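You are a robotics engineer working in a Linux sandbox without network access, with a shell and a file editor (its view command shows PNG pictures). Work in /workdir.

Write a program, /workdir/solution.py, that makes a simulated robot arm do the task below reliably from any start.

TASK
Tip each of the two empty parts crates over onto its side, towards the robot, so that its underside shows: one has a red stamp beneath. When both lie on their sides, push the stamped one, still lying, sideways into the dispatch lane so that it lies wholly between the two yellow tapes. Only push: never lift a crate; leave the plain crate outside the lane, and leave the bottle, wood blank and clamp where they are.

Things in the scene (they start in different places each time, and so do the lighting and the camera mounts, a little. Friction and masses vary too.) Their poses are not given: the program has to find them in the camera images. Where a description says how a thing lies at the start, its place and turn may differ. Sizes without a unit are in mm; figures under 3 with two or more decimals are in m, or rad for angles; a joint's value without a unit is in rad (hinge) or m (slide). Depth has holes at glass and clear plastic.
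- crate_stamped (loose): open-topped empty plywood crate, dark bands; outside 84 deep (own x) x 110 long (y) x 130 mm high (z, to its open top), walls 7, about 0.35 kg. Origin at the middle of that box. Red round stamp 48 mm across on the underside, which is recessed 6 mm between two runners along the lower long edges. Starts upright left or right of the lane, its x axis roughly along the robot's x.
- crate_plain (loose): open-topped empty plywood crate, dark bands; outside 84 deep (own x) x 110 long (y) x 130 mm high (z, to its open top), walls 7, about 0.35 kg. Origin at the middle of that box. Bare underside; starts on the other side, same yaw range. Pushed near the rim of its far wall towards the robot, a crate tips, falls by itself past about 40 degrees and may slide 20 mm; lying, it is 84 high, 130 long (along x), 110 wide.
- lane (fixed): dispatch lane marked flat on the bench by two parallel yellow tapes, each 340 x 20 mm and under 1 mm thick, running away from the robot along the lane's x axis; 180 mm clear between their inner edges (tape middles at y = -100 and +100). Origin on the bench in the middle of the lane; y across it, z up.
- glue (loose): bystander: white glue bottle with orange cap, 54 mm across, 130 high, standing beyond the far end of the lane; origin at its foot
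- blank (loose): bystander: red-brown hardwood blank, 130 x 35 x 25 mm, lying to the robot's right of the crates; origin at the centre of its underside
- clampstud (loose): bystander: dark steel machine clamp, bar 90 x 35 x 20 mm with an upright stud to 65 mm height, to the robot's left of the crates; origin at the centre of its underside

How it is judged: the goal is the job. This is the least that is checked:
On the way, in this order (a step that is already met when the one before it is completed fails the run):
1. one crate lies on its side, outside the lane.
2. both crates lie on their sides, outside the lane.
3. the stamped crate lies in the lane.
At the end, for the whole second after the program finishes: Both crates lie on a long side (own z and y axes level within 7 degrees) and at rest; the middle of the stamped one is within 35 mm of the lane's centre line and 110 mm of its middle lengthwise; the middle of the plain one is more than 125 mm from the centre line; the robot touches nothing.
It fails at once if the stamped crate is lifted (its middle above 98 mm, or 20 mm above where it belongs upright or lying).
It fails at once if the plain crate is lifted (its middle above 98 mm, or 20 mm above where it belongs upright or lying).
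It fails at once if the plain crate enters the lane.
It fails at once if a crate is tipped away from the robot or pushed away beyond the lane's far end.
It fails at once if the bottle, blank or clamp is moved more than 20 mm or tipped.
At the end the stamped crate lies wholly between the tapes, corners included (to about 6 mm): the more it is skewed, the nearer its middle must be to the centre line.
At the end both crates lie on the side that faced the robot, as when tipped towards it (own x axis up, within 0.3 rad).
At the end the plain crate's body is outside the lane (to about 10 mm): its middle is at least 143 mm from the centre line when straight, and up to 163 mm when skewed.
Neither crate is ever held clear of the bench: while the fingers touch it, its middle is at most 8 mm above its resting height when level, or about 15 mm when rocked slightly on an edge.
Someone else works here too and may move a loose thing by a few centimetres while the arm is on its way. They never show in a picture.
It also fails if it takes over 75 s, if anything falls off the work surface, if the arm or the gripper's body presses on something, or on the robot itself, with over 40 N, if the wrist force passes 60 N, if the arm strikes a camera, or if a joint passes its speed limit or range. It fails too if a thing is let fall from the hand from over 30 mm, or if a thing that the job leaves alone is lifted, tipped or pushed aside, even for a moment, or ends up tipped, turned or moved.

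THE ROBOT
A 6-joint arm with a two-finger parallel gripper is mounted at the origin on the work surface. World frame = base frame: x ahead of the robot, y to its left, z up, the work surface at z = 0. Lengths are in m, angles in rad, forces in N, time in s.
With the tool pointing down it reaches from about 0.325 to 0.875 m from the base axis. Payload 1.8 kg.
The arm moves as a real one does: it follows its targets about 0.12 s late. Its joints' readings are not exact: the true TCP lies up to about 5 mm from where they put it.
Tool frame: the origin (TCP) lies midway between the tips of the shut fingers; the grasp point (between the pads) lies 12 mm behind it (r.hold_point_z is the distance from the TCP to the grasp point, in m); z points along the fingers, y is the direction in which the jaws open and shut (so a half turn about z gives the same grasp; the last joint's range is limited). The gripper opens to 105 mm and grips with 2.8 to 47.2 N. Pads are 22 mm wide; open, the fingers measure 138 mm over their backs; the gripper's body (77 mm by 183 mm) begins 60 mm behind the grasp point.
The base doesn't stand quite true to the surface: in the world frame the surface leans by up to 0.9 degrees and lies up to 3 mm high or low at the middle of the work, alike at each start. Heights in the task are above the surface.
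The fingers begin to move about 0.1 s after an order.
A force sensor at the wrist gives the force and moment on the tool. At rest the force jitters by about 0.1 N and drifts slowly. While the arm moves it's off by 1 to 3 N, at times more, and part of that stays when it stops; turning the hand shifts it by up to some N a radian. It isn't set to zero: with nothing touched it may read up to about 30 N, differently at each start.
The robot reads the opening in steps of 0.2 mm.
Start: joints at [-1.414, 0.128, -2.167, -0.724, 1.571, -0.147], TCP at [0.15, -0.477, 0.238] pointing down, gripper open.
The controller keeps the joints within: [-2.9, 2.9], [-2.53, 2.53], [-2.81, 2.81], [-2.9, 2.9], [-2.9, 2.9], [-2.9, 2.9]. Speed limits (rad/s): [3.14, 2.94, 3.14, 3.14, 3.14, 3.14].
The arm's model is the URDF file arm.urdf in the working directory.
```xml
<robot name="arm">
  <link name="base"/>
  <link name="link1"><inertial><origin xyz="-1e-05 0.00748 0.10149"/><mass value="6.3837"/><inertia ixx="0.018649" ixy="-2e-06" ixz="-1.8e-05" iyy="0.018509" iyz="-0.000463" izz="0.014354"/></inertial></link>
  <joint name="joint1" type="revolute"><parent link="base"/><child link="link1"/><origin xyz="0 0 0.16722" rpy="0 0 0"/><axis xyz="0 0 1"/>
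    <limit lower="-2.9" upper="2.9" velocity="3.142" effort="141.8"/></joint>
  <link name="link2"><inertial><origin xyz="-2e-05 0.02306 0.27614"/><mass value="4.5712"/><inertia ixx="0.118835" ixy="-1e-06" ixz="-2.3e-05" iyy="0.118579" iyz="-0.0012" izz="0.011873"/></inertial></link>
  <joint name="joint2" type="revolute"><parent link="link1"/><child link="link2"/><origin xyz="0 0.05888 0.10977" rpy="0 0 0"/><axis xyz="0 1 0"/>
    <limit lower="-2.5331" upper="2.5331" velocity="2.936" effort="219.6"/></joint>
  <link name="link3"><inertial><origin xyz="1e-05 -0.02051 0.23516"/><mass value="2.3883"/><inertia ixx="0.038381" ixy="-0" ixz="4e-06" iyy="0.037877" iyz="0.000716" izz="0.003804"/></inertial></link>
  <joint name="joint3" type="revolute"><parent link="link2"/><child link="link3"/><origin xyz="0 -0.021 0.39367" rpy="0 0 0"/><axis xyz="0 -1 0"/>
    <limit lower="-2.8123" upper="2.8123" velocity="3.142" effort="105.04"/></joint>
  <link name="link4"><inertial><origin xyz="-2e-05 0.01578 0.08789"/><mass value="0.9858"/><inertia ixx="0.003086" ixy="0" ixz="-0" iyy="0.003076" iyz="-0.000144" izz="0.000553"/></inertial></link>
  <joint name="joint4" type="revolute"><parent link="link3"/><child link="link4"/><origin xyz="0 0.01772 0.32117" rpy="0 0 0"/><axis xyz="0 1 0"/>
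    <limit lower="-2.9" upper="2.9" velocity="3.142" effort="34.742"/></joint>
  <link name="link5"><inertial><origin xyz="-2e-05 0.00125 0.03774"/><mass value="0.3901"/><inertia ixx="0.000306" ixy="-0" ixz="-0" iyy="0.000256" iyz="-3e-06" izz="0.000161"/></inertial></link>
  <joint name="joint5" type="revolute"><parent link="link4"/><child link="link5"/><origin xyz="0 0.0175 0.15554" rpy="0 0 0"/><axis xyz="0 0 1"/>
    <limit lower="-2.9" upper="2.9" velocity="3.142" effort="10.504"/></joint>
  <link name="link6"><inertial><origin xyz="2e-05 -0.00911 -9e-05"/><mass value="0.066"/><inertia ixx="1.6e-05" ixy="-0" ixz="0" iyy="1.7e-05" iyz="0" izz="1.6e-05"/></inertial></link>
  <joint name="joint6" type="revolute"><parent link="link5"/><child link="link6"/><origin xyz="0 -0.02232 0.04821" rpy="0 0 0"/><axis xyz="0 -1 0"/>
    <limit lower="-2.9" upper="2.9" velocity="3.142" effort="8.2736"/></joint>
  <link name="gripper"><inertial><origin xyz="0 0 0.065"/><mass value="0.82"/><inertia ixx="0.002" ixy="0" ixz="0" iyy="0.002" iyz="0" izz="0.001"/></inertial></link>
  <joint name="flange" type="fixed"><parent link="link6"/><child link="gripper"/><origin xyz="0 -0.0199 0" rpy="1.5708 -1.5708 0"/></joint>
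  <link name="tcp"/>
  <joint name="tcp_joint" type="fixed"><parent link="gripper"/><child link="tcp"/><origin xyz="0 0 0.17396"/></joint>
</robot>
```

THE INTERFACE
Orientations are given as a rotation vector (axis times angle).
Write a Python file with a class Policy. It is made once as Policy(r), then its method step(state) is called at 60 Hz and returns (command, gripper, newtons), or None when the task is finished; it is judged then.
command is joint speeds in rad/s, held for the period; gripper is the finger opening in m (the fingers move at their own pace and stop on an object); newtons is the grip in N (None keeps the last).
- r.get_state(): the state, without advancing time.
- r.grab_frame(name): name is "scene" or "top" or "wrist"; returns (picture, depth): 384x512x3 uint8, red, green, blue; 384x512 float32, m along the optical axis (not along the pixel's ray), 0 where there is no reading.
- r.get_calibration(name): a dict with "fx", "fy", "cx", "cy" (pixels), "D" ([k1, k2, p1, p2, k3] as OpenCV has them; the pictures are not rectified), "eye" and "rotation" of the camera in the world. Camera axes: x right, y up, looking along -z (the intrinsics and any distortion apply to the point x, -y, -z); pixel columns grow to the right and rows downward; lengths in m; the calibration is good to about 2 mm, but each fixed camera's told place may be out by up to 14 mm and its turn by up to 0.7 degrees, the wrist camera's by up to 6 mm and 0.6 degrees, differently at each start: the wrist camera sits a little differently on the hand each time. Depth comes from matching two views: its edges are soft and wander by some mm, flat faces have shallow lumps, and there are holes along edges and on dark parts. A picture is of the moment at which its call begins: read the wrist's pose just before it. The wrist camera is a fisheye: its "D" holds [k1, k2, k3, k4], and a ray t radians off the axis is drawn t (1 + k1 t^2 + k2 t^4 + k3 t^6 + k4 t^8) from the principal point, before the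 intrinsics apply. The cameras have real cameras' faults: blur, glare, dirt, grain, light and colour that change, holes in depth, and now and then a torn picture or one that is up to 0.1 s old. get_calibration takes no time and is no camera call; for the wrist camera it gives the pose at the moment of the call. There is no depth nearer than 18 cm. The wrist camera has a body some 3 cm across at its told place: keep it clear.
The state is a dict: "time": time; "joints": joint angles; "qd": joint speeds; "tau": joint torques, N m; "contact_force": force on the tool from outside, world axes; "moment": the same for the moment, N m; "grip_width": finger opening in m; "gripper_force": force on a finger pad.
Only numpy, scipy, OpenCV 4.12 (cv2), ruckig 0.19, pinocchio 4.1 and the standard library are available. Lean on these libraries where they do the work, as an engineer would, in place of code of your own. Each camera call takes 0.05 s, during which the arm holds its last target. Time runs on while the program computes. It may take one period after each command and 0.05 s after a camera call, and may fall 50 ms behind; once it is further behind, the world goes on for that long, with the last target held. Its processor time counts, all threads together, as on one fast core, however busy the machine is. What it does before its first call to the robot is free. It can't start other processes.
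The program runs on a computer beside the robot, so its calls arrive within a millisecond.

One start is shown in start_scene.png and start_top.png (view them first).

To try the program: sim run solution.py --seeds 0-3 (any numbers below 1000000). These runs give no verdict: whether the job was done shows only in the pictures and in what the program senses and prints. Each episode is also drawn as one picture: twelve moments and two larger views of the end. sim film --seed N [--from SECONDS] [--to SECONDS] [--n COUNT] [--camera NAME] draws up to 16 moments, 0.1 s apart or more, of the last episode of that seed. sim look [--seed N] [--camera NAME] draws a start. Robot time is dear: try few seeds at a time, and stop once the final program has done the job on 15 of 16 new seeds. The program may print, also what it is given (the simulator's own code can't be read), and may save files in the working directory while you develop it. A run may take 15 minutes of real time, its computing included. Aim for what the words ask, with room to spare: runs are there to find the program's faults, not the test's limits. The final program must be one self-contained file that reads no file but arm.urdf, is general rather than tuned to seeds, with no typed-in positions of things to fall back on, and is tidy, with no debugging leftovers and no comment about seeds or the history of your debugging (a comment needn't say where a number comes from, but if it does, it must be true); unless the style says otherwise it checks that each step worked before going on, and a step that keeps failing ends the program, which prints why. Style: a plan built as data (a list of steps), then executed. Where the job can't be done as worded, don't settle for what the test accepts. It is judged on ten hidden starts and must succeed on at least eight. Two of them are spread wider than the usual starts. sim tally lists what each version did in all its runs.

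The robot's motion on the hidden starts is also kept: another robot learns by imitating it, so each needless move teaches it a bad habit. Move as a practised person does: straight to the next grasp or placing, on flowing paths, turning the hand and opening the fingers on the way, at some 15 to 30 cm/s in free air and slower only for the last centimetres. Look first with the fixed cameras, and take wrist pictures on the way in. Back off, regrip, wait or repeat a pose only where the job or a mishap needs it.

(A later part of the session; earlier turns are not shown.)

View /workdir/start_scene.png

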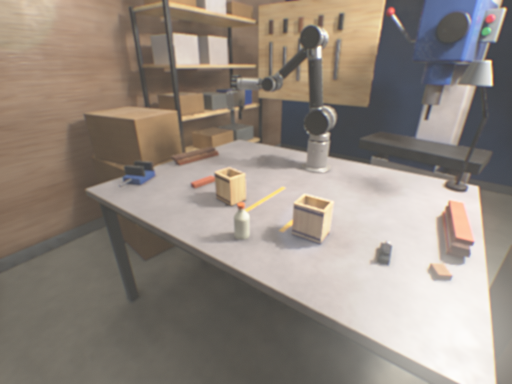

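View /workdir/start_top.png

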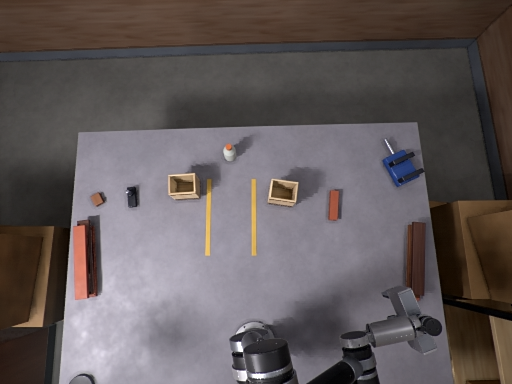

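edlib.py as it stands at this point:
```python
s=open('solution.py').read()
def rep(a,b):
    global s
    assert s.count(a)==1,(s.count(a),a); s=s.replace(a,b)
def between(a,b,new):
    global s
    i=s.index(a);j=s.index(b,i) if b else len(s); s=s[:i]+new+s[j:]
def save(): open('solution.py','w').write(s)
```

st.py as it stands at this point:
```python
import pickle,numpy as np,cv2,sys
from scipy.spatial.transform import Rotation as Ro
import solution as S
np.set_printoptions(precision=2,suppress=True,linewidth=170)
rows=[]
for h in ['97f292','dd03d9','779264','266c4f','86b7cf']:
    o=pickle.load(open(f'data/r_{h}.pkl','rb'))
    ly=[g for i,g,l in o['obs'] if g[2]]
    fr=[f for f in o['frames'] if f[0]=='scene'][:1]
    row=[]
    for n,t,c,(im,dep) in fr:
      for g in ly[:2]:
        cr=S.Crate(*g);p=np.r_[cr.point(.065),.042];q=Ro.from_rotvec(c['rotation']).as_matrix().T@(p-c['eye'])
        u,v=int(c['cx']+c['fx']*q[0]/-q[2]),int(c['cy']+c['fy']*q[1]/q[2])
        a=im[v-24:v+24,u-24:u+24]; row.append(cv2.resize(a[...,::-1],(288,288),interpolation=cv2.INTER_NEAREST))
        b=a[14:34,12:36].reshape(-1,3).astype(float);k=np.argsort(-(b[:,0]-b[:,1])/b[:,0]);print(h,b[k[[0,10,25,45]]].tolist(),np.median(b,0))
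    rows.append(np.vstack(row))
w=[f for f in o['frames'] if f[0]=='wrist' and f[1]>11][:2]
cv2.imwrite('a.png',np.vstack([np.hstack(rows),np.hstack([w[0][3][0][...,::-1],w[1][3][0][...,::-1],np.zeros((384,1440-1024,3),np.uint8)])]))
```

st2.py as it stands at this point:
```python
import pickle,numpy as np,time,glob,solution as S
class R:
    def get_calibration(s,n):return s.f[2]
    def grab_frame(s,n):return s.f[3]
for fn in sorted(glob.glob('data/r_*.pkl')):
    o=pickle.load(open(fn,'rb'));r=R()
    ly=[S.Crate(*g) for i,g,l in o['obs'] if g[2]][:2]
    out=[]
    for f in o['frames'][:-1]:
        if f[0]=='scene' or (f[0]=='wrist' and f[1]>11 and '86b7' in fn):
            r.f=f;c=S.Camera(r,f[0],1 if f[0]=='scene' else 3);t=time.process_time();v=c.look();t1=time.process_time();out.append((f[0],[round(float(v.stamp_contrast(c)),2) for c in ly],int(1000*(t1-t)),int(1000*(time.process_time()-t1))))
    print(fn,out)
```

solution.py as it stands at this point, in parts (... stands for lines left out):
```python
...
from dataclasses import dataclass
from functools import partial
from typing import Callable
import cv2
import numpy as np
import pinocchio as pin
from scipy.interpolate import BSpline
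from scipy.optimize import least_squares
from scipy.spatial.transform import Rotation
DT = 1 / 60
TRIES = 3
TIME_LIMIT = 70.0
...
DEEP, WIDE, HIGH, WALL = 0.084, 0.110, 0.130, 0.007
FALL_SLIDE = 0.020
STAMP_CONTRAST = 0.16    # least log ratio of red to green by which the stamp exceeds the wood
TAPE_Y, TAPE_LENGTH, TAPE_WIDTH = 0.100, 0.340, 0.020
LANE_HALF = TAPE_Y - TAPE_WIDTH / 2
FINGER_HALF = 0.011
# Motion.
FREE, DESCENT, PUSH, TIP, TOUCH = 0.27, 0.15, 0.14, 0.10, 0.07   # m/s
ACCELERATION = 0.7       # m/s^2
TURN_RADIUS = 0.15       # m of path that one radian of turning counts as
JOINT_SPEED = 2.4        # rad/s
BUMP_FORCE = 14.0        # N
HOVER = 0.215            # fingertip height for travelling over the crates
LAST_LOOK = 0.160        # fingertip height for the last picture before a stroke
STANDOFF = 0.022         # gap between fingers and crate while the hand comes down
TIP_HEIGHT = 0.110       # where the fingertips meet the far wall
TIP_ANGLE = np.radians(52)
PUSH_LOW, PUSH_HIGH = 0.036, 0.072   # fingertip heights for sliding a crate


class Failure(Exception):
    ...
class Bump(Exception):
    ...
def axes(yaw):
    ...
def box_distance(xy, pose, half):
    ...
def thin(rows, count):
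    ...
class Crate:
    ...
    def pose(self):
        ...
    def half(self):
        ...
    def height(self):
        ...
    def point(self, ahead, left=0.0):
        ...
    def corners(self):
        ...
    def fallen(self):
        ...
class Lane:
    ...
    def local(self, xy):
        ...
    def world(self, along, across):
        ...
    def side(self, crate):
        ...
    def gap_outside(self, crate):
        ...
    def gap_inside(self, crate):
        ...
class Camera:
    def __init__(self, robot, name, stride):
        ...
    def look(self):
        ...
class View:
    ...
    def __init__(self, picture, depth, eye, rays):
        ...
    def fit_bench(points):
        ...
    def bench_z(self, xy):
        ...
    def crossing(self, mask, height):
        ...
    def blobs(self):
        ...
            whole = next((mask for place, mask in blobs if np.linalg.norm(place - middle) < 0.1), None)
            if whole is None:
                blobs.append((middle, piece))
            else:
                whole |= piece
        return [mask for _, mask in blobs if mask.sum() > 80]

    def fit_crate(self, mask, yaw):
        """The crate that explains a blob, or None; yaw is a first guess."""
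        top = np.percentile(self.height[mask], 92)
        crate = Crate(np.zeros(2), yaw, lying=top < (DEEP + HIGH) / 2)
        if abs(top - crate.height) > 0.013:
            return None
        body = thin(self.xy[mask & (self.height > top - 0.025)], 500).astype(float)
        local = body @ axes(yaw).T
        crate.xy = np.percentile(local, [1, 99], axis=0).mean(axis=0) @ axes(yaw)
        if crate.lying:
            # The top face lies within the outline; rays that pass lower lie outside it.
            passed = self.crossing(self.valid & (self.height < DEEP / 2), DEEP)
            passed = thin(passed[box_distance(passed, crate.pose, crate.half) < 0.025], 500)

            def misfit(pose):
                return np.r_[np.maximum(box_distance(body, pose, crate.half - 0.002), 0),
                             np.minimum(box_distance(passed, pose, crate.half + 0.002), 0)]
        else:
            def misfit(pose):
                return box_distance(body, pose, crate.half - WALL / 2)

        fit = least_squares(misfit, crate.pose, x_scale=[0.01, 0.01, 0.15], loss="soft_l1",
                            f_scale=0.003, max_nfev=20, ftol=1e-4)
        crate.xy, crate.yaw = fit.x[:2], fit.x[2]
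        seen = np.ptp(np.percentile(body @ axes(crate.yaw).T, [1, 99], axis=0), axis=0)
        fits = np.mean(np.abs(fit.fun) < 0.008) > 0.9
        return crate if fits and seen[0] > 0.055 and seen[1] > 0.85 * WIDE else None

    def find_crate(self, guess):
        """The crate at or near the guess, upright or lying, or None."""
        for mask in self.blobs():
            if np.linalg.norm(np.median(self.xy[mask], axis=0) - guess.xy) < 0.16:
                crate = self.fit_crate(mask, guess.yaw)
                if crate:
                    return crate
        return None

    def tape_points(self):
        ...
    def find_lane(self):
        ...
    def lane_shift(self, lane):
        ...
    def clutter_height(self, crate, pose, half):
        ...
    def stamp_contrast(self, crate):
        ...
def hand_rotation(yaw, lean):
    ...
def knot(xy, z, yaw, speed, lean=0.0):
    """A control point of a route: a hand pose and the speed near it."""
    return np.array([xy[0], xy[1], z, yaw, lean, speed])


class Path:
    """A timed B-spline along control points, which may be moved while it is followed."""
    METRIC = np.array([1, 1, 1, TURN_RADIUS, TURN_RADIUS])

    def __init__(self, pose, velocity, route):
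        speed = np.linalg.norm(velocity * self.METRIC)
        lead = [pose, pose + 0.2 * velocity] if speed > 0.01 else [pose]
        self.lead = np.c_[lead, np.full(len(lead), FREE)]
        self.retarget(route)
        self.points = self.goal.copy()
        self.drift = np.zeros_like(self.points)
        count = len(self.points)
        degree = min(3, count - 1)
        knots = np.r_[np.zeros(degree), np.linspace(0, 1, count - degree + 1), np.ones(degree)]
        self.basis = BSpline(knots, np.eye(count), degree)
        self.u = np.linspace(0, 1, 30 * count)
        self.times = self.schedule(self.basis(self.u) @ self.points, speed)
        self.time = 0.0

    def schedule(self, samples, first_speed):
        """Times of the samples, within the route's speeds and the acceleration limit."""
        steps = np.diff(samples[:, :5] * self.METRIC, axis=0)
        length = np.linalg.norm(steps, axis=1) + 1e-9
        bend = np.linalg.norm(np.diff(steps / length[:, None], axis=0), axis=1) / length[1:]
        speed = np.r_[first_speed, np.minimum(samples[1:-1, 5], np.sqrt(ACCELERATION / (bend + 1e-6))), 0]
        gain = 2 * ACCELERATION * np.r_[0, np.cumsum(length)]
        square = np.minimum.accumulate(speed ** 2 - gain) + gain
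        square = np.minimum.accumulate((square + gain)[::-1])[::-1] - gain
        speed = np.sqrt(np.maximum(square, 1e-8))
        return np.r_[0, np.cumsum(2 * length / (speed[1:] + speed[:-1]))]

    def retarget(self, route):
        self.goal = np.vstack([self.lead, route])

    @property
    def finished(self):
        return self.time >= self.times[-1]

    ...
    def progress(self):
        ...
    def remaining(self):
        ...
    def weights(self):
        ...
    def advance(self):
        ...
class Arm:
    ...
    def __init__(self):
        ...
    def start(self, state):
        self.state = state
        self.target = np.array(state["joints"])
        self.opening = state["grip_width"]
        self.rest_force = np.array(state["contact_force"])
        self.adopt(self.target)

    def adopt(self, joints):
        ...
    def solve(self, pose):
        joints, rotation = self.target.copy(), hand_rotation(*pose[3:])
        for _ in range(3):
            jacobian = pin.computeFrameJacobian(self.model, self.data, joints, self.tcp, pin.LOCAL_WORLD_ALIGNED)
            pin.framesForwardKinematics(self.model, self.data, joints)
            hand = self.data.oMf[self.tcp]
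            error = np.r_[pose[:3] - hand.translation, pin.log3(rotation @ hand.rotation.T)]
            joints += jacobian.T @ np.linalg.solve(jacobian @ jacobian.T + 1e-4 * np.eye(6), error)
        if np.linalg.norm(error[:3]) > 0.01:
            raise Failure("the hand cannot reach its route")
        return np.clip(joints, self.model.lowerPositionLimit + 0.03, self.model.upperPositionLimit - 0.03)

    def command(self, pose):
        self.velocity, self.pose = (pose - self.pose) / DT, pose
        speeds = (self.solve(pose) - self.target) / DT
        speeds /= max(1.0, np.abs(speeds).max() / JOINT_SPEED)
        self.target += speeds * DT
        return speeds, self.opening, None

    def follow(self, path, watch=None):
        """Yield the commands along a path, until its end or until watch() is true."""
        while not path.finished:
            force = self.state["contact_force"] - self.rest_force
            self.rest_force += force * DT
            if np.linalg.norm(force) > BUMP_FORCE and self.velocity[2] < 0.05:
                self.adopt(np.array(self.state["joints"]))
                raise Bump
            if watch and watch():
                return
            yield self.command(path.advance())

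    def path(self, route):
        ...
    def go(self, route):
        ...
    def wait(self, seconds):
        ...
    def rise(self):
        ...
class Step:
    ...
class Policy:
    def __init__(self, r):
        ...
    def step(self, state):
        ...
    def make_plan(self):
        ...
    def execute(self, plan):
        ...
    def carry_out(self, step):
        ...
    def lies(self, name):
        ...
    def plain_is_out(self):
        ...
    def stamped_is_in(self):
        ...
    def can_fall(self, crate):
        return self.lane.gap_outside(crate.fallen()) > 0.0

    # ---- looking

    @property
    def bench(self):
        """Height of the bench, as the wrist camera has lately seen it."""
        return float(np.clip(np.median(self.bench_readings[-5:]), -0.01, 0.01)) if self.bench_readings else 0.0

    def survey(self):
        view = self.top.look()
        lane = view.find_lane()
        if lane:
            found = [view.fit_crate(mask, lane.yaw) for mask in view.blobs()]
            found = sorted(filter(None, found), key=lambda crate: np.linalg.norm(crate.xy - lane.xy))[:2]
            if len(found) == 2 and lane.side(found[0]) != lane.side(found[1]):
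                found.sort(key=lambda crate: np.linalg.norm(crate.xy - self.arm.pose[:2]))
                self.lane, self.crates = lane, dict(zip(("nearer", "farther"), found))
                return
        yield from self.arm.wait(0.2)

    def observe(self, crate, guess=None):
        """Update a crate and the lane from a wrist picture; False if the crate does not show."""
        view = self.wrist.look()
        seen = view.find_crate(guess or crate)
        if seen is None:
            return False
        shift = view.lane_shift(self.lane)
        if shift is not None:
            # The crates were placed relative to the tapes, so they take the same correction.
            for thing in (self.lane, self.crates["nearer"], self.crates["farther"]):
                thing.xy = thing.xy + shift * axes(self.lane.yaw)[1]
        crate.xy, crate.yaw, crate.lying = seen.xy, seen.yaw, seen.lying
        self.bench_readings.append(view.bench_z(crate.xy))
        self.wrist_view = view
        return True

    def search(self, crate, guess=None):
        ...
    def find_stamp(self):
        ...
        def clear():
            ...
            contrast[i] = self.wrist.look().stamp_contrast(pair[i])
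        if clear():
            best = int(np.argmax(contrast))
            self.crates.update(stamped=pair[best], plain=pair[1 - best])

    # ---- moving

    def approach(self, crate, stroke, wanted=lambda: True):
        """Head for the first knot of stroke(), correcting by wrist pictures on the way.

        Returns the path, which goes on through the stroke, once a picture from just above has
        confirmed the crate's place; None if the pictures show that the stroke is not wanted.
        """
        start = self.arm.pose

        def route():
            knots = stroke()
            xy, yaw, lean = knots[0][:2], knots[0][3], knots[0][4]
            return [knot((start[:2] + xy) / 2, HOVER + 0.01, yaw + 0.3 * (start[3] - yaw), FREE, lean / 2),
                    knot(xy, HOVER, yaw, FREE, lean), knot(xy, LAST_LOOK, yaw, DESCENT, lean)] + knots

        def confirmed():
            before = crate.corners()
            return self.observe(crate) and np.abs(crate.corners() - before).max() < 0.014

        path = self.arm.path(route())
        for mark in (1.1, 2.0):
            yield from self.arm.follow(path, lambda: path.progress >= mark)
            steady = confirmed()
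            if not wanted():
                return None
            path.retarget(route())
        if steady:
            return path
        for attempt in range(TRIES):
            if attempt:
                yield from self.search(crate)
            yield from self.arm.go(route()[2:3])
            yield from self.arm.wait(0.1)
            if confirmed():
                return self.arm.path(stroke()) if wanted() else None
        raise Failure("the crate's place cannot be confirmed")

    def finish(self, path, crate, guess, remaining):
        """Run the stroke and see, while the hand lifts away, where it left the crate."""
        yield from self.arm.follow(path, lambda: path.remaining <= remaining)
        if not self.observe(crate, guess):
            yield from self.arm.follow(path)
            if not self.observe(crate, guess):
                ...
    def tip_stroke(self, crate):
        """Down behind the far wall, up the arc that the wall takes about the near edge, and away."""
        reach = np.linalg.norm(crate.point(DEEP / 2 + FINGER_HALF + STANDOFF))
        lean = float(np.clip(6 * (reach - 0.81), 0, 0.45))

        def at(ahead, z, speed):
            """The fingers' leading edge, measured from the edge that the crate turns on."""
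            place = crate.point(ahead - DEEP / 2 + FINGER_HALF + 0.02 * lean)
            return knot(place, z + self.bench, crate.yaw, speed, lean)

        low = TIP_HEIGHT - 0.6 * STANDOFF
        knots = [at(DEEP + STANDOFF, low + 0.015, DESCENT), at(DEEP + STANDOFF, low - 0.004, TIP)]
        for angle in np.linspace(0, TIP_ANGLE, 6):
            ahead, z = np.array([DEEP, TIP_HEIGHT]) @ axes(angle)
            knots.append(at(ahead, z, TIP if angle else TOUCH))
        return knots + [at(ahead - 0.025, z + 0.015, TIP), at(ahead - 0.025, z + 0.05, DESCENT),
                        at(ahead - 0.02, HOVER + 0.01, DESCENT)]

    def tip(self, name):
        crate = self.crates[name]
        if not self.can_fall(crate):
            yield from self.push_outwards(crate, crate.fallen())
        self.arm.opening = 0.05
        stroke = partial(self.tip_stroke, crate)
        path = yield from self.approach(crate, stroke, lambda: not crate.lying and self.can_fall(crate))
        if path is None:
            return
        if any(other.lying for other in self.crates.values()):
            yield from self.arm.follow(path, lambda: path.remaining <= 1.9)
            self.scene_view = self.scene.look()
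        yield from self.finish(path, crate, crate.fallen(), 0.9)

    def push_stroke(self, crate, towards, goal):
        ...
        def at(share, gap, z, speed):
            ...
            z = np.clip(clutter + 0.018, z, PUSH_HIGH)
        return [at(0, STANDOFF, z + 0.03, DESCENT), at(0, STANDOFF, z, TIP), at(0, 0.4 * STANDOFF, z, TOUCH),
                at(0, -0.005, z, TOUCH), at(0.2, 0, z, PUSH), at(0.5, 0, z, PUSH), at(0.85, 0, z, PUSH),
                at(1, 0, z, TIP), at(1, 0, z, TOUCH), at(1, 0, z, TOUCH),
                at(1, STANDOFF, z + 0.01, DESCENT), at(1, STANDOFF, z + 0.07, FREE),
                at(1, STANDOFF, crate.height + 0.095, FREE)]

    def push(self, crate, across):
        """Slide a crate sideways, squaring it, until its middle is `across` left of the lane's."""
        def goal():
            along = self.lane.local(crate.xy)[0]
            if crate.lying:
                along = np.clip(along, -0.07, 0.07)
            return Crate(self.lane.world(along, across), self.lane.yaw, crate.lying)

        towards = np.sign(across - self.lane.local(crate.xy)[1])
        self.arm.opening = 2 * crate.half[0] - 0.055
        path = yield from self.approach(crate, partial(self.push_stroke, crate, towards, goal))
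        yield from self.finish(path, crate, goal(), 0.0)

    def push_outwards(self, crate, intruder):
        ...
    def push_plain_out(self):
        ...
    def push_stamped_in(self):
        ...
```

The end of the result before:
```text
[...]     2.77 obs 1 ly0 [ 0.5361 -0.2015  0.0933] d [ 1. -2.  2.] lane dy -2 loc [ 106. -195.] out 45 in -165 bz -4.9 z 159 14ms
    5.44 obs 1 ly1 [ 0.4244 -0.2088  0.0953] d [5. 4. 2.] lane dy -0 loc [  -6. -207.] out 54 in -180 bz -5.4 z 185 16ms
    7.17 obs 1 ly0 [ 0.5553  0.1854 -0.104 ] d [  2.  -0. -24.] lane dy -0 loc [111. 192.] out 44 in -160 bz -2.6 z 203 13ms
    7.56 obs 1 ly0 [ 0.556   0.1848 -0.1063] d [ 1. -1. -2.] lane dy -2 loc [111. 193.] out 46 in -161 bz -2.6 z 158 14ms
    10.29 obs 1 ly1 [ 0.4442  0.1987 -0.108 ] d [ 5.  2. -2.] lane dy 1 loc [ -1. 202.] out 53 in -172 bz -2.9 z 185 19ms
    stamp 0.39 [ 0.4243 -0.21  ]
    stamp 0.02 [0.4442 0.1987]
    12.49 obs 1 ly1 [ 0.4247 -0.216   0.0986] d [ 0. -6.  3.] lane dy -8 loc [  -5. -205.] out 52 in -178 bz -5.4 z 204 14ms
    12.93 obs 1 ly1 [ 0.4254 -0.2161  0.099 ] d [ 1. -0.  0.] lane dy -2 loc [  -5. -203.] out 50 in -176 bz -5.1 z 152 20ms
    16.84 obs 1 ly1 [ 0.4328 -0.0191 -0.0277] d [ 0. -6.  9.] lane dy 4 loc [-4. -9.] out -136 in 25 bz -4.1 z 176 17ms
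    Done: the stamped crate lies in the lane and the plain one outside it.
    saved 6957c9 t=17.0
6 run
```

```bash
cd /workdir; cat > cmp.py <<'E'
import pickle,numpy as np,cv2,glob,sys
from scipy.spatial.transform import Rotation as Ro
import solution as S
T=[];U=[]
for h in sys.argv[1:]:
    o=pickle.load(open(f'data/r_{h}.pkl','rb'))
    a=o['frames'][0][3][0][110:280,90:400,::-1];b=o['frames'][-2][3][0][110:280,90:400,::-1]
    T.append(cv2.resize(cv2.addWeighted(a,.4,b,.6,0),None,fx=1.6,fy=1.6))
    ly=[g for i,g,l in o['obs'] if g[2]]
    n,t,c,(im,dep)=[f for f in o['frames'] if f[0]=='scene'][0];row=[]
    for g in ly[:2]:
        cr=S.Crate(*g);p=np.r_[cr.point(.065),.042];q=Ro.from_rotvec(c['rotation']).as_matrix().T@(p-c['eye'])
        u,v=int(c['cx']+c['fx']*q[0]/-q[2]),int(c['cy']+c['fy']*q[1]/q[2])
        row.append(cv2.resize(im[v-24:v+24,u-24:u+24,::-1],(136,136),interpolation=cv2.INTER_NEAREST))
    T[-1]=np.hstack([T[-1],np.vstack(row)]);cv2.putText(T[-1],h,(5,15),0,.5,(0,255,0))
while len(T)%2:T.append(T[0]*0)
cv2.imwrite('a.png',np.vstack([np.hstack(T[i:i+2]) for i in range(0,len(T),2)]))
E
python3 cmp.py dd03d9 779264 266c4f 86b7cf 720e8b 36cf4f 05c5fe f48f34 904baf 6957c9
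```

View /workdir/a.png

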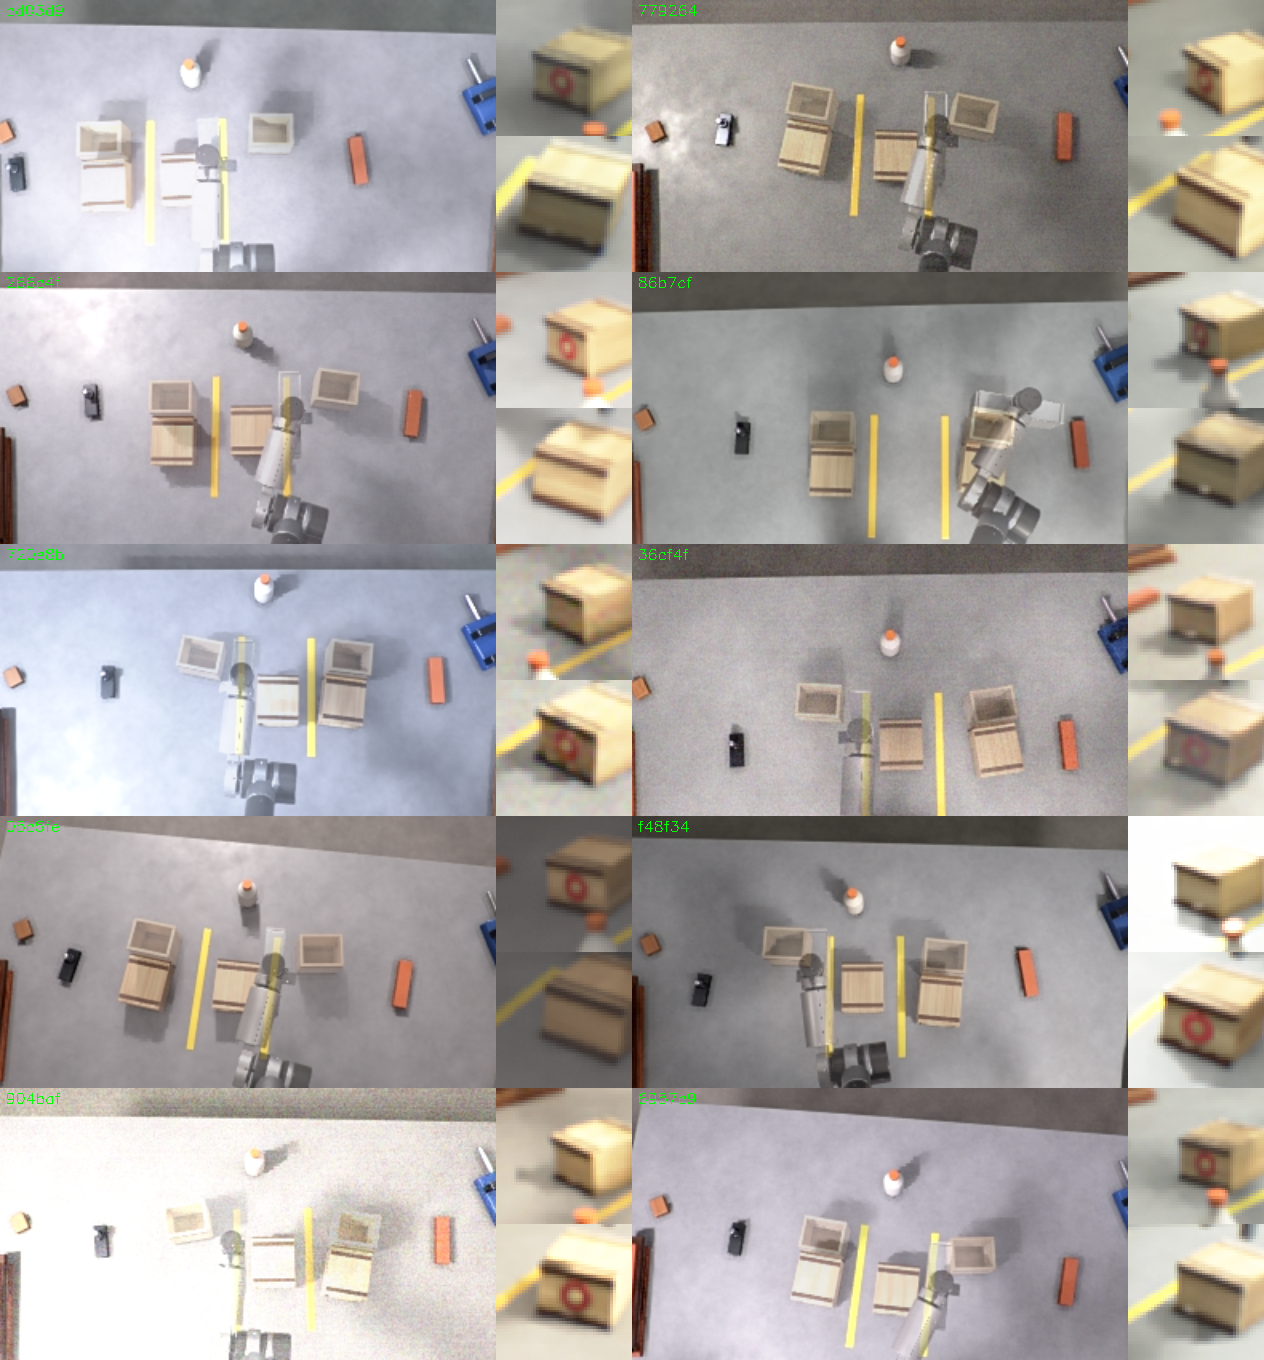

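```bash
cd /workdir; cat > t2.py <<'E'
import pickle,numpy as np,glob,solution as S
np.set_printoptions(precision=3,suppress=True)
class R:
    def get_calibration(s,n):return s.f[2]
    def grab_frame(s,n):return s.f[3]
r=R()
def go(f,gain=1):
    r.f=(f[0],f[1],f[2],(np.clip(f[3][0]*float(gain),0,255).astype(np.uint8),f[3][1]));v=S.Camera(r,f[0],1).look();l=v.find_lane()
    return v,l
for fn in sorted(glob.glob('data/r_*.pkl')):
    o=pickle.load(open(fn,'rb'));f=o['frames'][0]
    print(fn,[ (len(v.tape_points()),l and np.r_[l.xy,l.yaw]) for v,l in [go(f,g) for g in (1,1.2,1.4,.4)]])
    f=[f for f in o['frames'] if f[0]=='scene'][0];v,l=go(f);print('     scene',len(v.tape_points()),l and np.r_[l.xy,l.yaw],[c and (c.pose,c.lying) for c in [v.fit_crate(m,0.) for m in v.blobs()]])
for fn in sorted(glob.glob('data/g_*.pkl')):
    o=pickle.load(open(fn,'rb'))
    for n in ('top','scene'):
        v,l=go((n,0,o[n][0][1],o[n][0][0]));print(fn,n,l and np.r_[l.xy,l.yaw],[c and c.pose for c in [v.fit_crate(m,0.) for m in v.blobs()]])
E
python3 t2.py | sed 's/array//g'
```

```text
data/r_05c5fe.pkl [(1010, ([ 0.503,  0.065, -0.019])), (1013, ([ 0.503,  0.065, -0.019])), (1014, ([ 0.503,  0.065, -0.019])), (977, ([ 0.503,  0.065, -0.019]))]
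     scene 479 [ 0.497  0.075 -0.025] [None, (([ 0.494,  0.312, -0.138]), np.True_), (([ 0.503, -0.145,  0.085]), np.True_), None, (([ 0.685, -0.676,  0.25 ]), np.True_)]
data/r_266c4f.pkl [(942, ([0.516, 0.   , 0.009])), (950, ([0.516, 0.   , 0.01 ])), (935, ([0.514, 0.   , 0.009])), (917, ([0.516, 0.001, 0.007]))]
     scene 429 [0.521 0.011 0.017] [None, (([0.497, 0.219, 0.024]), np.True_), (([ 0.532, -0.195, -0.134]), np.True_), None, (([ 0.701, -0.665,  0.003]), np.True_)]
data/r_36cf4f.pkl [(1066, ([ 0.426, -0.05 , -0.005])), (1075, ([ 0.426, -0.05 , -0.005])), (1037, ([ 0.427, -0.049, -0.004])), (1013, ([ 0.426, -0.049, -0.007]))]
     scene 260 [ 0.442 -0.051 -0.003] [None, (([ 0.463,  0.173, -0.042]), np.True_), (([ 0.448, -0.288,  0.162]), np.True_), None, (([ 0.707, -0.668,  0.07 ]), np.True_)]
data/r_6957c9.pkl [(1068, ([ 0.438,  0.003, -0.037])), (1065, ([ 0.439,  0.003, -0.036])), (664, ([ 0.444,  0.002, -0.033])), (1042, ([ 0.437,  0.003, -0.037]))]
     scene 445 [ 0.443  0.007 -0.027] [None, (([ 0.451,  0.211, -0.091]), np.True_), (([ 0.432, -0.195,  0.169]), np.True_), None, None]
data/r_720e8b.pkl [(2849, ([ 0.567, -0.067, -0.037])), (893, ([ 0.569, -0.068, -0.024])), (353, ([ 0.576, -0.068, -0.032])), (1973, ([ 0.567, -0.067, -0.036]))]
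     scene 601 [ 0.579 -0.077 -0.006] [None, (([ 0.563,  0.154, -0.196]), np.True_), (([ 0.555, -0.25 , -0.128]), np.True_), None, (([ 0.713, -0.68 ,  0.027]), np.True_)]
data/r_779264.pkl [(1079, ([ 0.563,  0.014, -0.045])), (1095, ([ 0.564,  0.014, -0.042])), (1101, ([ 0.564,  0.014, -0.045])), (999, ([ 0.563,  0.014, -0.044]))]
     scene 655 [ 0.553  0.018 -0.041] [None, (([ 0.563,  0.253, -0.202]), np.True_), (([ 0.533, -0.163, -0.209]), np.True_), None, None]
data/r_86b7cf.pkl [(1017, ([ 0.438, -0.059, -0.048])), (1019, ([ 0.441, -0.059, -0.048])), (1014, ([ 0.441, -0.059, -0.049])), (962, ([ 0.439, -0.06 , -0.05 ]))]
     scene 332 [ 0.448 -0.066 -0.038] [None, (([ 0.459,  0.142, -0.045]), np.True_), (([ 0.456, -0.255, -0.164]), np.True_), None, (([ 0.694, -0.672,  0.099]), np.True_)]
data/r_904baf.pkl [(753, ([ 0.52 , -0.033,  0.025])), (479, ([ 0.524, -0.033,  0.024])), (185, None), (726, ([ 0.52 , -0.033,  0.024]))]
     scene 424 [ 0.506 -0.034  0.021] [None, (([0.504, 0.173, 0.205]), np.True_), (([ 0.485, -0.229, -0.146]), np.True_), None, (([ 0.697, -0.678,  0.263]), np.True_)]
data/r_97f292.pkl [(975, ([ 0.519, -0.001, -0.057])), (983, ([ 0.519, -0.001, -0.057])), (936, ([ 0.521, -0.001, -0.054])), (946, ([ 0.519, -0.001, -0.057]))]
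     scene 616 [ 0.514 -0.003 -0.045] [None, (([ 0.543,  0.245, -0.245]), np.True_), (([ 0.504, -0.204,  0.027]), np.True_), None, (([ 0.7  , -0.681,  0.209]), np.True_)]
data/r_dd03d9.pkl [(1024, ([0.49 , 0.19 , 0.047])), (429, ([0.496, 0.19 , 0.052])), (20, None), (962, ([0.49 , 0.189, 0.05 ]))]
     scene 569 [0.506 0.169 0.061] [None, (([0.487, 0.374, 0.081]), np.True_), (([ 0.517, -0.055,  0.041]), np.True_), None, (([ 0.717, -0.666,  0.108]), np.True_)]
data/r_f48f34.pkl [(993, ([0.492, 0.058, 0.024])), (1000, ([0.492, 0.057, 0.027])), (1006, ([0.492, 0.057, 0.028])), (968, ([0.492, 0.057, 0.027]))]
     scene 254 None [None, (([ 0.512,  0.276, -0.027]), np.True_), (([ 0.489, -0.134, -0.049]), np.True_), None, None]
data/g_266c4f.pkl top [0.514 0.    0.01 ] [None, None, ([ 0.634, -0.224, -0.121]), ([ 0.602,  0.207, -0.004]), None, None]
data/g_266c4f.pkl scene [0.522 0.011 0.011] [None, ([0.608, 0.222, 0.011]), None, None, ([ 0.697, -0.662, -0.054])]
data/g_720e8b.pkl top [ 0.567 -0.067 -0.037] [None, None, ([ 0.647, -0.259, -0.167]), ([ 0.659,  0.134, -0.229]), None, None]
data/g_720e8b.pkl scene [ 0.582 -0.077 -0.011] [([ 0.671,  0.132, -0.177]), None, None, None, None]
data/g_779264.pkl top [ 0.563  0.014 -0.045] [None, None, ([ 0.684,  0.225, -0.205]), ([ 0.65 , -0.195, -0.237]), None, None]
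data/g_779264.pkl scene [ 0.558  0.018 -0.047] [([ 0.672,  0.233, -0.191]), None, None, None, ([ 0.7  , -0.669,  0.29 ])]
data/g_86b7cf.pkl top [ 0.438 -0.059 -0.048] [None, None, ([ 0.552, -0.274, -0.192]), ([ 0.562,  0.138, -0.076]), None, None]
data/g_86b7cf.pkl scene None [None, None, None, None, ([ 0.701, -0.679,  0.248])]
data/g_97f292.pkl top [ 0.521 -0.001 -0.056] [None, None, ([ 0.653,  0.216, -0.26 ]), ([ 0.62, -0.2 ,  0.05]), None, None]
data/g_97f292.pkl scene [ 0.514 -0.004 -0.036] [([ 0.651,  0.218, -0.26 ]), None, None, None, ([ 0.689, -0.681,  0.22 ])]
data/g_dd03d9.pkl top [0.49  0.19  0.049] [None, None, ([0.576, 0.396, 0.072]), ([ 0.606, -0.035,  0.037]), None, None]
data/g_dd03d9.pkl scene [0.508 0.169 0.06 ] [None, None, None, None, None]
```

```bash
cd /workdir; cat > ed.py <<'E'
from edlib import *
rep('''    def fit_crate(self, mask, yaw):
        """The crate that explains a blob, or None; yaw is a first guess."""''','''    def fit_crate(self, mask, yaw, rough=False):
        """The crate that explains a blob, or None; yaw is a first guess. Rough fits may be patchy."""''')
between('        fits = np.mean','    def find_crate','''        agreeing = np.mean(np.abs(fit.fun) < 0.008)
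        least_agreeing, least_seen = (0.7, (0.04, 0.06)) if rough else (0.9, (0.055, 0.85 * WIDE))
        return crate if agreeing > least_agreeing and (seen > least_seen).all() else None

    def find_beside(self, lane, side):
        """The crate next to the lane on one side (+1 left, -1 right), or None."""
        for mask in self.blobs():
            along, across = lane.local(np.median(self.xy[mask], axis=0))
            if abs(along) < TAPE_LENGTH and TAPE_Y < side * across < 0.4:
                crate = self.fit_crate(mask, lane.yaw, rough=True)
                if crate:
                    return crate
        return None

''')
between('    def survey','    def observe','''    def survey(self):
        """Read the layout from the top camera; the scene camera stands in for what that misses."""
        top = self.top.look()
        lane = top.find_lane() or self.scene.look().find_lane()
        if lane:
            found = [top.find_beside(lane, side) or self.scene.look().find_beside(lane, side) for side in (-1, 1)]
            if all(found):
                found.sort(key=lambda crate: np.linalg.norm(crate.xy - self.arm.pose[:2]))
                self.lane, self.crates = lane, dict(zip(("nearer", "farther"), found))
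                return
        yield from self.arm.wait(0.2)

''')
rep('''        if np.linalg.norm(error[:3]) > 0.01:
            raise Failure("the hand cannot reach its route")
''','''        self.shortfall = np.linalg.norm(error[:3])
''')
rep('''        self.opening = state["grip_width"]
''','''        self.opening = state["grip_width"]
        self.shortfall = 0.0
''')
rep(" > BUMP_FORCE and self.velocity[2] < 0.05:"," > BUMP_FORCE:")
rep('''            if watch and watch():
                return
''','''            if self.shortfall > 0.01:
                raise Failure("the hand cannot reach its route")
            if until and until():
                return
''')
rep('''    def follow(self, path, watch=None):
        """Yield the commands along a path, until its end or until watch() is true."""''','''    def follow(self, path, until=None):
        """Yield the commands along a path, to its end or until until() is true."""''')
rep("gap_outside(crate.fallen()) > 0.0","gap_outside(crate.fallen()) > 0.005")
between('    def approach','    def finish','''    def approach(self, crate, stroke, look_height, wanted):
        """Head for the first knot of stroke(), correcting by wrist pictures on the way.

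        Returns the path, which goes on through the stroke, once the pictures agree on the
        crate's place; None if they show that the stroke is no longer wanted().
        """
        start = self.arm.pose
        hover = max(HOVER, look_height + 0.04)

        def route():
            knots = stroke()
            xy, yaw, lean = knots[0][:2], knots[0][3], knots[0][4]
            return [knot((start[:2] + xy) / 2, hover + 0.01, yaw + 0.3 * (start[3] - yaw), FREE, lean / 2),
                    knot(xy, hover, yaw, FREE, lean), knot(xy, look_height, yaw, DESCENT, lean)] + knots

        def confirm(otherwise):
            before = crate.corners()
            return np.abs(crate.corners() - before).max() < 0.014 if self.observe(crate) else otherwise

        path, steady = self.arm.path(route()), False
        for mark in (1.1, 2.0):
            yield from self.arm.follow(path, lambda: path.progress >= mark)
            steady = confirm(otherwise=steady)
            if not wanted():
                return None
            path.retarget(route())
        if not steady:
            # The crate has moved, or a picture was bad: stop above the landing place and look again.
            yield from self.arm.go(route()[2:3])
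            yield from self.arm.wait(0.1)
            if confirm(otherwise=False):
                path = self.arm.path(stroke())
            else:
                yield from self.search(crate)
                path = self.arm.path(route()[1:])
        return path if wanted() else None

''')
rep('''            yield from self.push_outwards(crate, crate.fallen())
''','''            yield from self.push_outwards(crate, lambda: not self.can_fall(crate))
''')
rep("self.approach(crate, stroke, lambda:","self.approach(crate, stroke, LAST_LOOK, lambda:")
between('    def push(self',None,'''    def push(self, crate, towards, across, wanted):
        """Slide a crate to the left (+1) or right (-1), squaring it, to across() left of the lane's middle."""
        def goal():
            along = self.lane.local(crate.xy)[0]
            if crate.lying:
                along = np.clip(along, -0.07, 0.07)
            return Crate(self.lane.world(along, across()), self.lane.yaw, crate.lying)

        self.arm.opening = 2 * crate.half[0] - 0.055
        stroke = partial(self.push_stroke, crate, towards, goal)
        path = yield from self.approach(crate, stroke, crate.height + 0.076, wanted)
        if path:
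            yield from self.finish(path, crate, goal(), 0.0)

    def push_outwards(self, crate, wanted):
        """Move a crate away from the lane, well clear of its tape."""
        side = self.lane.side(crate)

        def across():
            return side * max(abs(self.lane.local(crate.xy)[1]) + 0.025, TAPE_Y + WIDE / 2 + 0.03)

        yield from self.push(crate, side, across, wanted)

    def push_plain_out(self):
        yield from self.push_outwards(self.crates["plain"], lambda: not self.plain_is_out())

    def push_stamped_in(self):
        crate = self.crates["stamped"]
        yield from self.push(crate, -self.lane.side(crate), lambda: 0.0, lambda: not self.stamped_is_in())
''')
rep("fingertip height for the last picture before a stroke","fingertip height for the last picture before tipping")
save()
E
python3 ed.py
# fault-injection variants (development only)
cat > inj_a.py <<'E'
# wrong first estimates (as if moved by 45 mm), forced lean, forced high push on a lying crate
_Q=Policy
class Policy(_Q):
    def survey(s):
        yield from _Q.survey(s)
        s.crates['nearer'].xy+= [-0.035,-0.03]; s.crates['nearer'].yaw+=0.25
        s.crates['farther'].xy+= [0.04,0.025]
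View.clutter_height=lambda *a:0.065
E
cat > inj_b.py <<'E'
# forced outward push of an upright crate, and of the plain lying one
_Q=Policy
class Policy(_Q):
    def can_fall(s,c): return c is not s.crates['nearer'] or s.lane.gap_outside(c.fallen())>0.045
    def plain_is_out(s):
        if not hasattr(s,'g0'): s.g0=s.lane.gap_outside(s.crates['plain'])
        return s.lane.gap_outside(s.crates['plain'])>s.g0+0.015
E
cat solution.py dbg_tail.py inj_a.py | sed 's/np.clip(6 \* (reach - 0.81), 0, 0.45)/0.3/' > dev_a.py; cat solution.py dbg_tail.py inj_b.py > dev_b.py
(sim run dev_a.py --seeds 3; sim run dev_b.py --seeds 2) | sed 's/np.float64//g;s/array//g'
```

```text
seed 3: ran (24.78 s, 0.05 s of it while the program computed)
  peaks (forces smoothed over 0.04 s; joint_speed as a share of its limit): {'wrist_N': 6.5, 'joint_speed': 0.46}
  printed:
    Lane(xy=([0.5161, 0.0005]), yaw=(0.00905626222837184)) {'nearer': Crate(xy=([ 0.5984, -0.2541]), yaw=(0.10932989367886628), lying=np.False_), 'farther': Crate(xy=([0.6417, 0.2333]), yaw=(-0.010741831975433547), lying=np.False_)}
    2.47 obs 1 ly0 [ 0.631  -0.2191 -0.1403] d [  33.   35. -250.] lane dy 12 loc [ 113. -232.] out 82 in -203 bz 0.4 z 202 14ms
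    2.90 obs 0 ly0 [ 0.631  -0.2191 -0.1403] d [0. 0. 0.] lane dy 0 loc [ 113. -232.] out 82 in -203 bz 0.0 z 159 10ms
    3.58 obs 0 ly0 [ 0.631  -0.2191 -0.1403] d [0. 0. 0.] lane dy 0 loc [ 113. -232.] out 82 in -203 bz 0.0 z 160 14ms
    5.28 obs 1 ly0 [ 0.6323 -0.2177 -0.1296] d [ 1.  1. 11.] lane dy -3 loc [ 114. -228.] out 78 in -198 bz 0.1 z 245 10ms
    8.85 obs 1 ly1 [ 0.5215 -0.202  -0.1392] d [  5.   1. -10.] lane dy -1 loc [   4. -210.] out 56 in -184 bz 0.3 z 191 15ms
    10.77 obs 0 ly0 [ 0.6416  0.241  -0.0107] d [0. 0. 0.] lane dy 0 loc [128. 232.] out 86 in -198 bz 0.0 z 203 16ms
    11.13 obs 0 ly0 [ 0.6416  0.241  -0.0107] d [0. 0. 0.] lane dy 0 loc [128. 232.] out 86 in -198 bz 0.0 z 161 12ms
    11.82 obs 0 ly0 [ 0.6416  0.241  -0.0107] d [0. 0. 0.] lane dy 0 loc [128. 232.] out 86 in -198 bz 0.0 z 160 20ms
    13.52 obs 1 ly0 [0.6026 0.2146 0.0009] d [-39. -26.  12.] lane dy -2 loc [ 88. 207.] out 62 in -173 bz 2.8 z 245 11ms
    17.02 obs 1 ly1 [0.4908 0.2128 0.0056] d [ 5. -2.  5.] lane dy -0 loc [-23. 207.] out 61 in -172 bz 2.6 z 190 13ms
    stamp 0.38 [ 0.5215 -0.2037]
    stamp 0.05 [0.4908 0.2128]
    19.18 obs 1 ly1 [ 0.5243 -0.2027 -0.1293] d [ 3.  1. 10.] lane dy 1 loc [   6. -210.] out 57 in -183 bz 0.1 z 204 15ms
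    19.58 obs 1 ly1 [ 0.5249 -0.2023 -0.1316] d [ 1.  0. -2.] lane dy -1 loc [   7. -209.] out 56 in -183 bz 0.3 z 159 17ms
    23.18 obs 1 ly1 [0.524  0.006  0.0083] d [ 1. -1. -1.] lane dy 1 loc [ 8. -1.] out -144 in 34 bz 1.6 z 179 14ms
    Done: the stamped crate lies in the lane and the plain one outside it.
    saved 266c4f t=23.4
seed 3 drawn, picture: /workdir/pics/film_18_3.png
1 run
seed 2: ran (26.97 s)
  peaks (forces smoothed over 0.04 s; joint_speed as a share of its limit): {'wrist_N': 6.45, 'joint_speed': 0.58}
  printed:
    Lane(xy=([0.5629, 0.0139]), yaw=(-0.04499059725796024)) {'nearer': Crate(xy=([ 0.6501, -0.1947]), yaw=(-0.2369034227195407), lying=np.False_), 'farther': Crate(xy=([0.6835, 0.2254]), yaw=(-0.20242301525445613), lying=np.False_)}
    2.50 obs 1 ly0 [ 0.6366 -0.1954 -0.2289] d [-14.  -1.   8.] lane dy 1 loc [  83. -207.] out 55 in -179 bz -3.8 z 237 12ms
    2.97 obs 1 ly0 [ 0.6378 -0.1939 -0.2326] d [ 1.  1. -4.] lane dy 0 loc [  84. -206.] out 54 in -177 bz -3.2 z 193 13ms
    5.67 obs 1 ly0 [ 0.6357 -0.2127 -0.0797] d [ -1.   6. -35.] lane dy -2 loc [  83. -222.] out 76 in -189 bz -3.5 z 222 15ms
    6.88 obs 1 ly0 [ 0.6366 -0.2194 -0.0745] d [ 1. -7.  5.] lane dy -6 loc [  84. -223.] out 77 in -189 bz -3.1 z 202 10ms
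    7.18 obs 1 ly0 [ 0.6371 -0.2224 -0.0817] d [ 0. -3. -7.] lane dy 0 loc [  85. -226.] out 80 in -193 bz -3.0 z 160 12ms
    9.88 obs 1 ly1 [ 0.5257 -0.212  -0.0843] d [ 5.  1. -3.] lane dy -2 loc [ -27. -219.] out 72 in -187 bz -3.4 z 188 14ms
    11.75 obs 1 ly0 [ 0.6722  0.2179 -0.2013] d [-11.   1.   1.] lane dy -0 loc [100. 217.] out 66 in -188 bz -0.9 z 203 13ms
    12.13 obs 1 ly0 [ 0.672   0.2181 -0.1944] d [-0.  0.  7.] lane dy -0 loc [100. 218.] out 67 in -188 bz -0.5 z 158 11ms
    14.87 obs 1 ly1 [ 0.5619  0.2387 -0.1964] d [ 5. -2. -2.] lane dy 0 loc [-11. 233.] out 79 in -207 bz -0.7 z 189 14ms
    stamp 0.36 [ 0.5257 -0.2125]
    stamp 0.01 [0.5619 0.2387]
    16.07 obs 1 ly1 [ 0.5684  0.2349 -0.1932] d [ 6. -4.  3.] lane dy -5 loc [ -4. 234.] out 80 in -208 bz -1.1 z 203 14ms
    16.42 obs 1 ly1 [ 0.5694  0.235  -0.1921] d [1. 0. 1.] lane dy 1 loc [ -3. 233.] out 79 in -207 bz -0.9 z 151 16ms
    19.02 obs 1 ly1 [ 0.5702  0.2538 -0.0569] d [ -0.  -6. -12.] lane dy 1 loc [ -4. 251.] out 105 in -216 bz -0.7 z 178 16ms
    20.95 obs 1 ly1 [ 0.533  -0.216  -0.0892] d [ 7. -1. -5.] lane dy -1 loc [ -19. -219.] out 71 in -187 bz -3.5 z 203 15ms
    21.37 obs 1 ly1 [ 0.5341 -0.2147 -0.0845] d [1. 1. 5.] lane dy 0 loc [ -18. -218.] out 70 in -185 bz -3.2 z 151 14ms
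    25.37 obs 1 ly1 [ 0.5449 -0.003  -0.0443] d [ 1. -6.  1.] lane dy 0 loc [-17.  -6.] out -139 in 29 bz -2.0 z 178 16ms
    Done: the stamped crate lies in the lane and the plain one outside it.
    saved 779264 t=25.6
seed 2 drawn, picture: /workdir/pics/film_19_2.png
1 run
```

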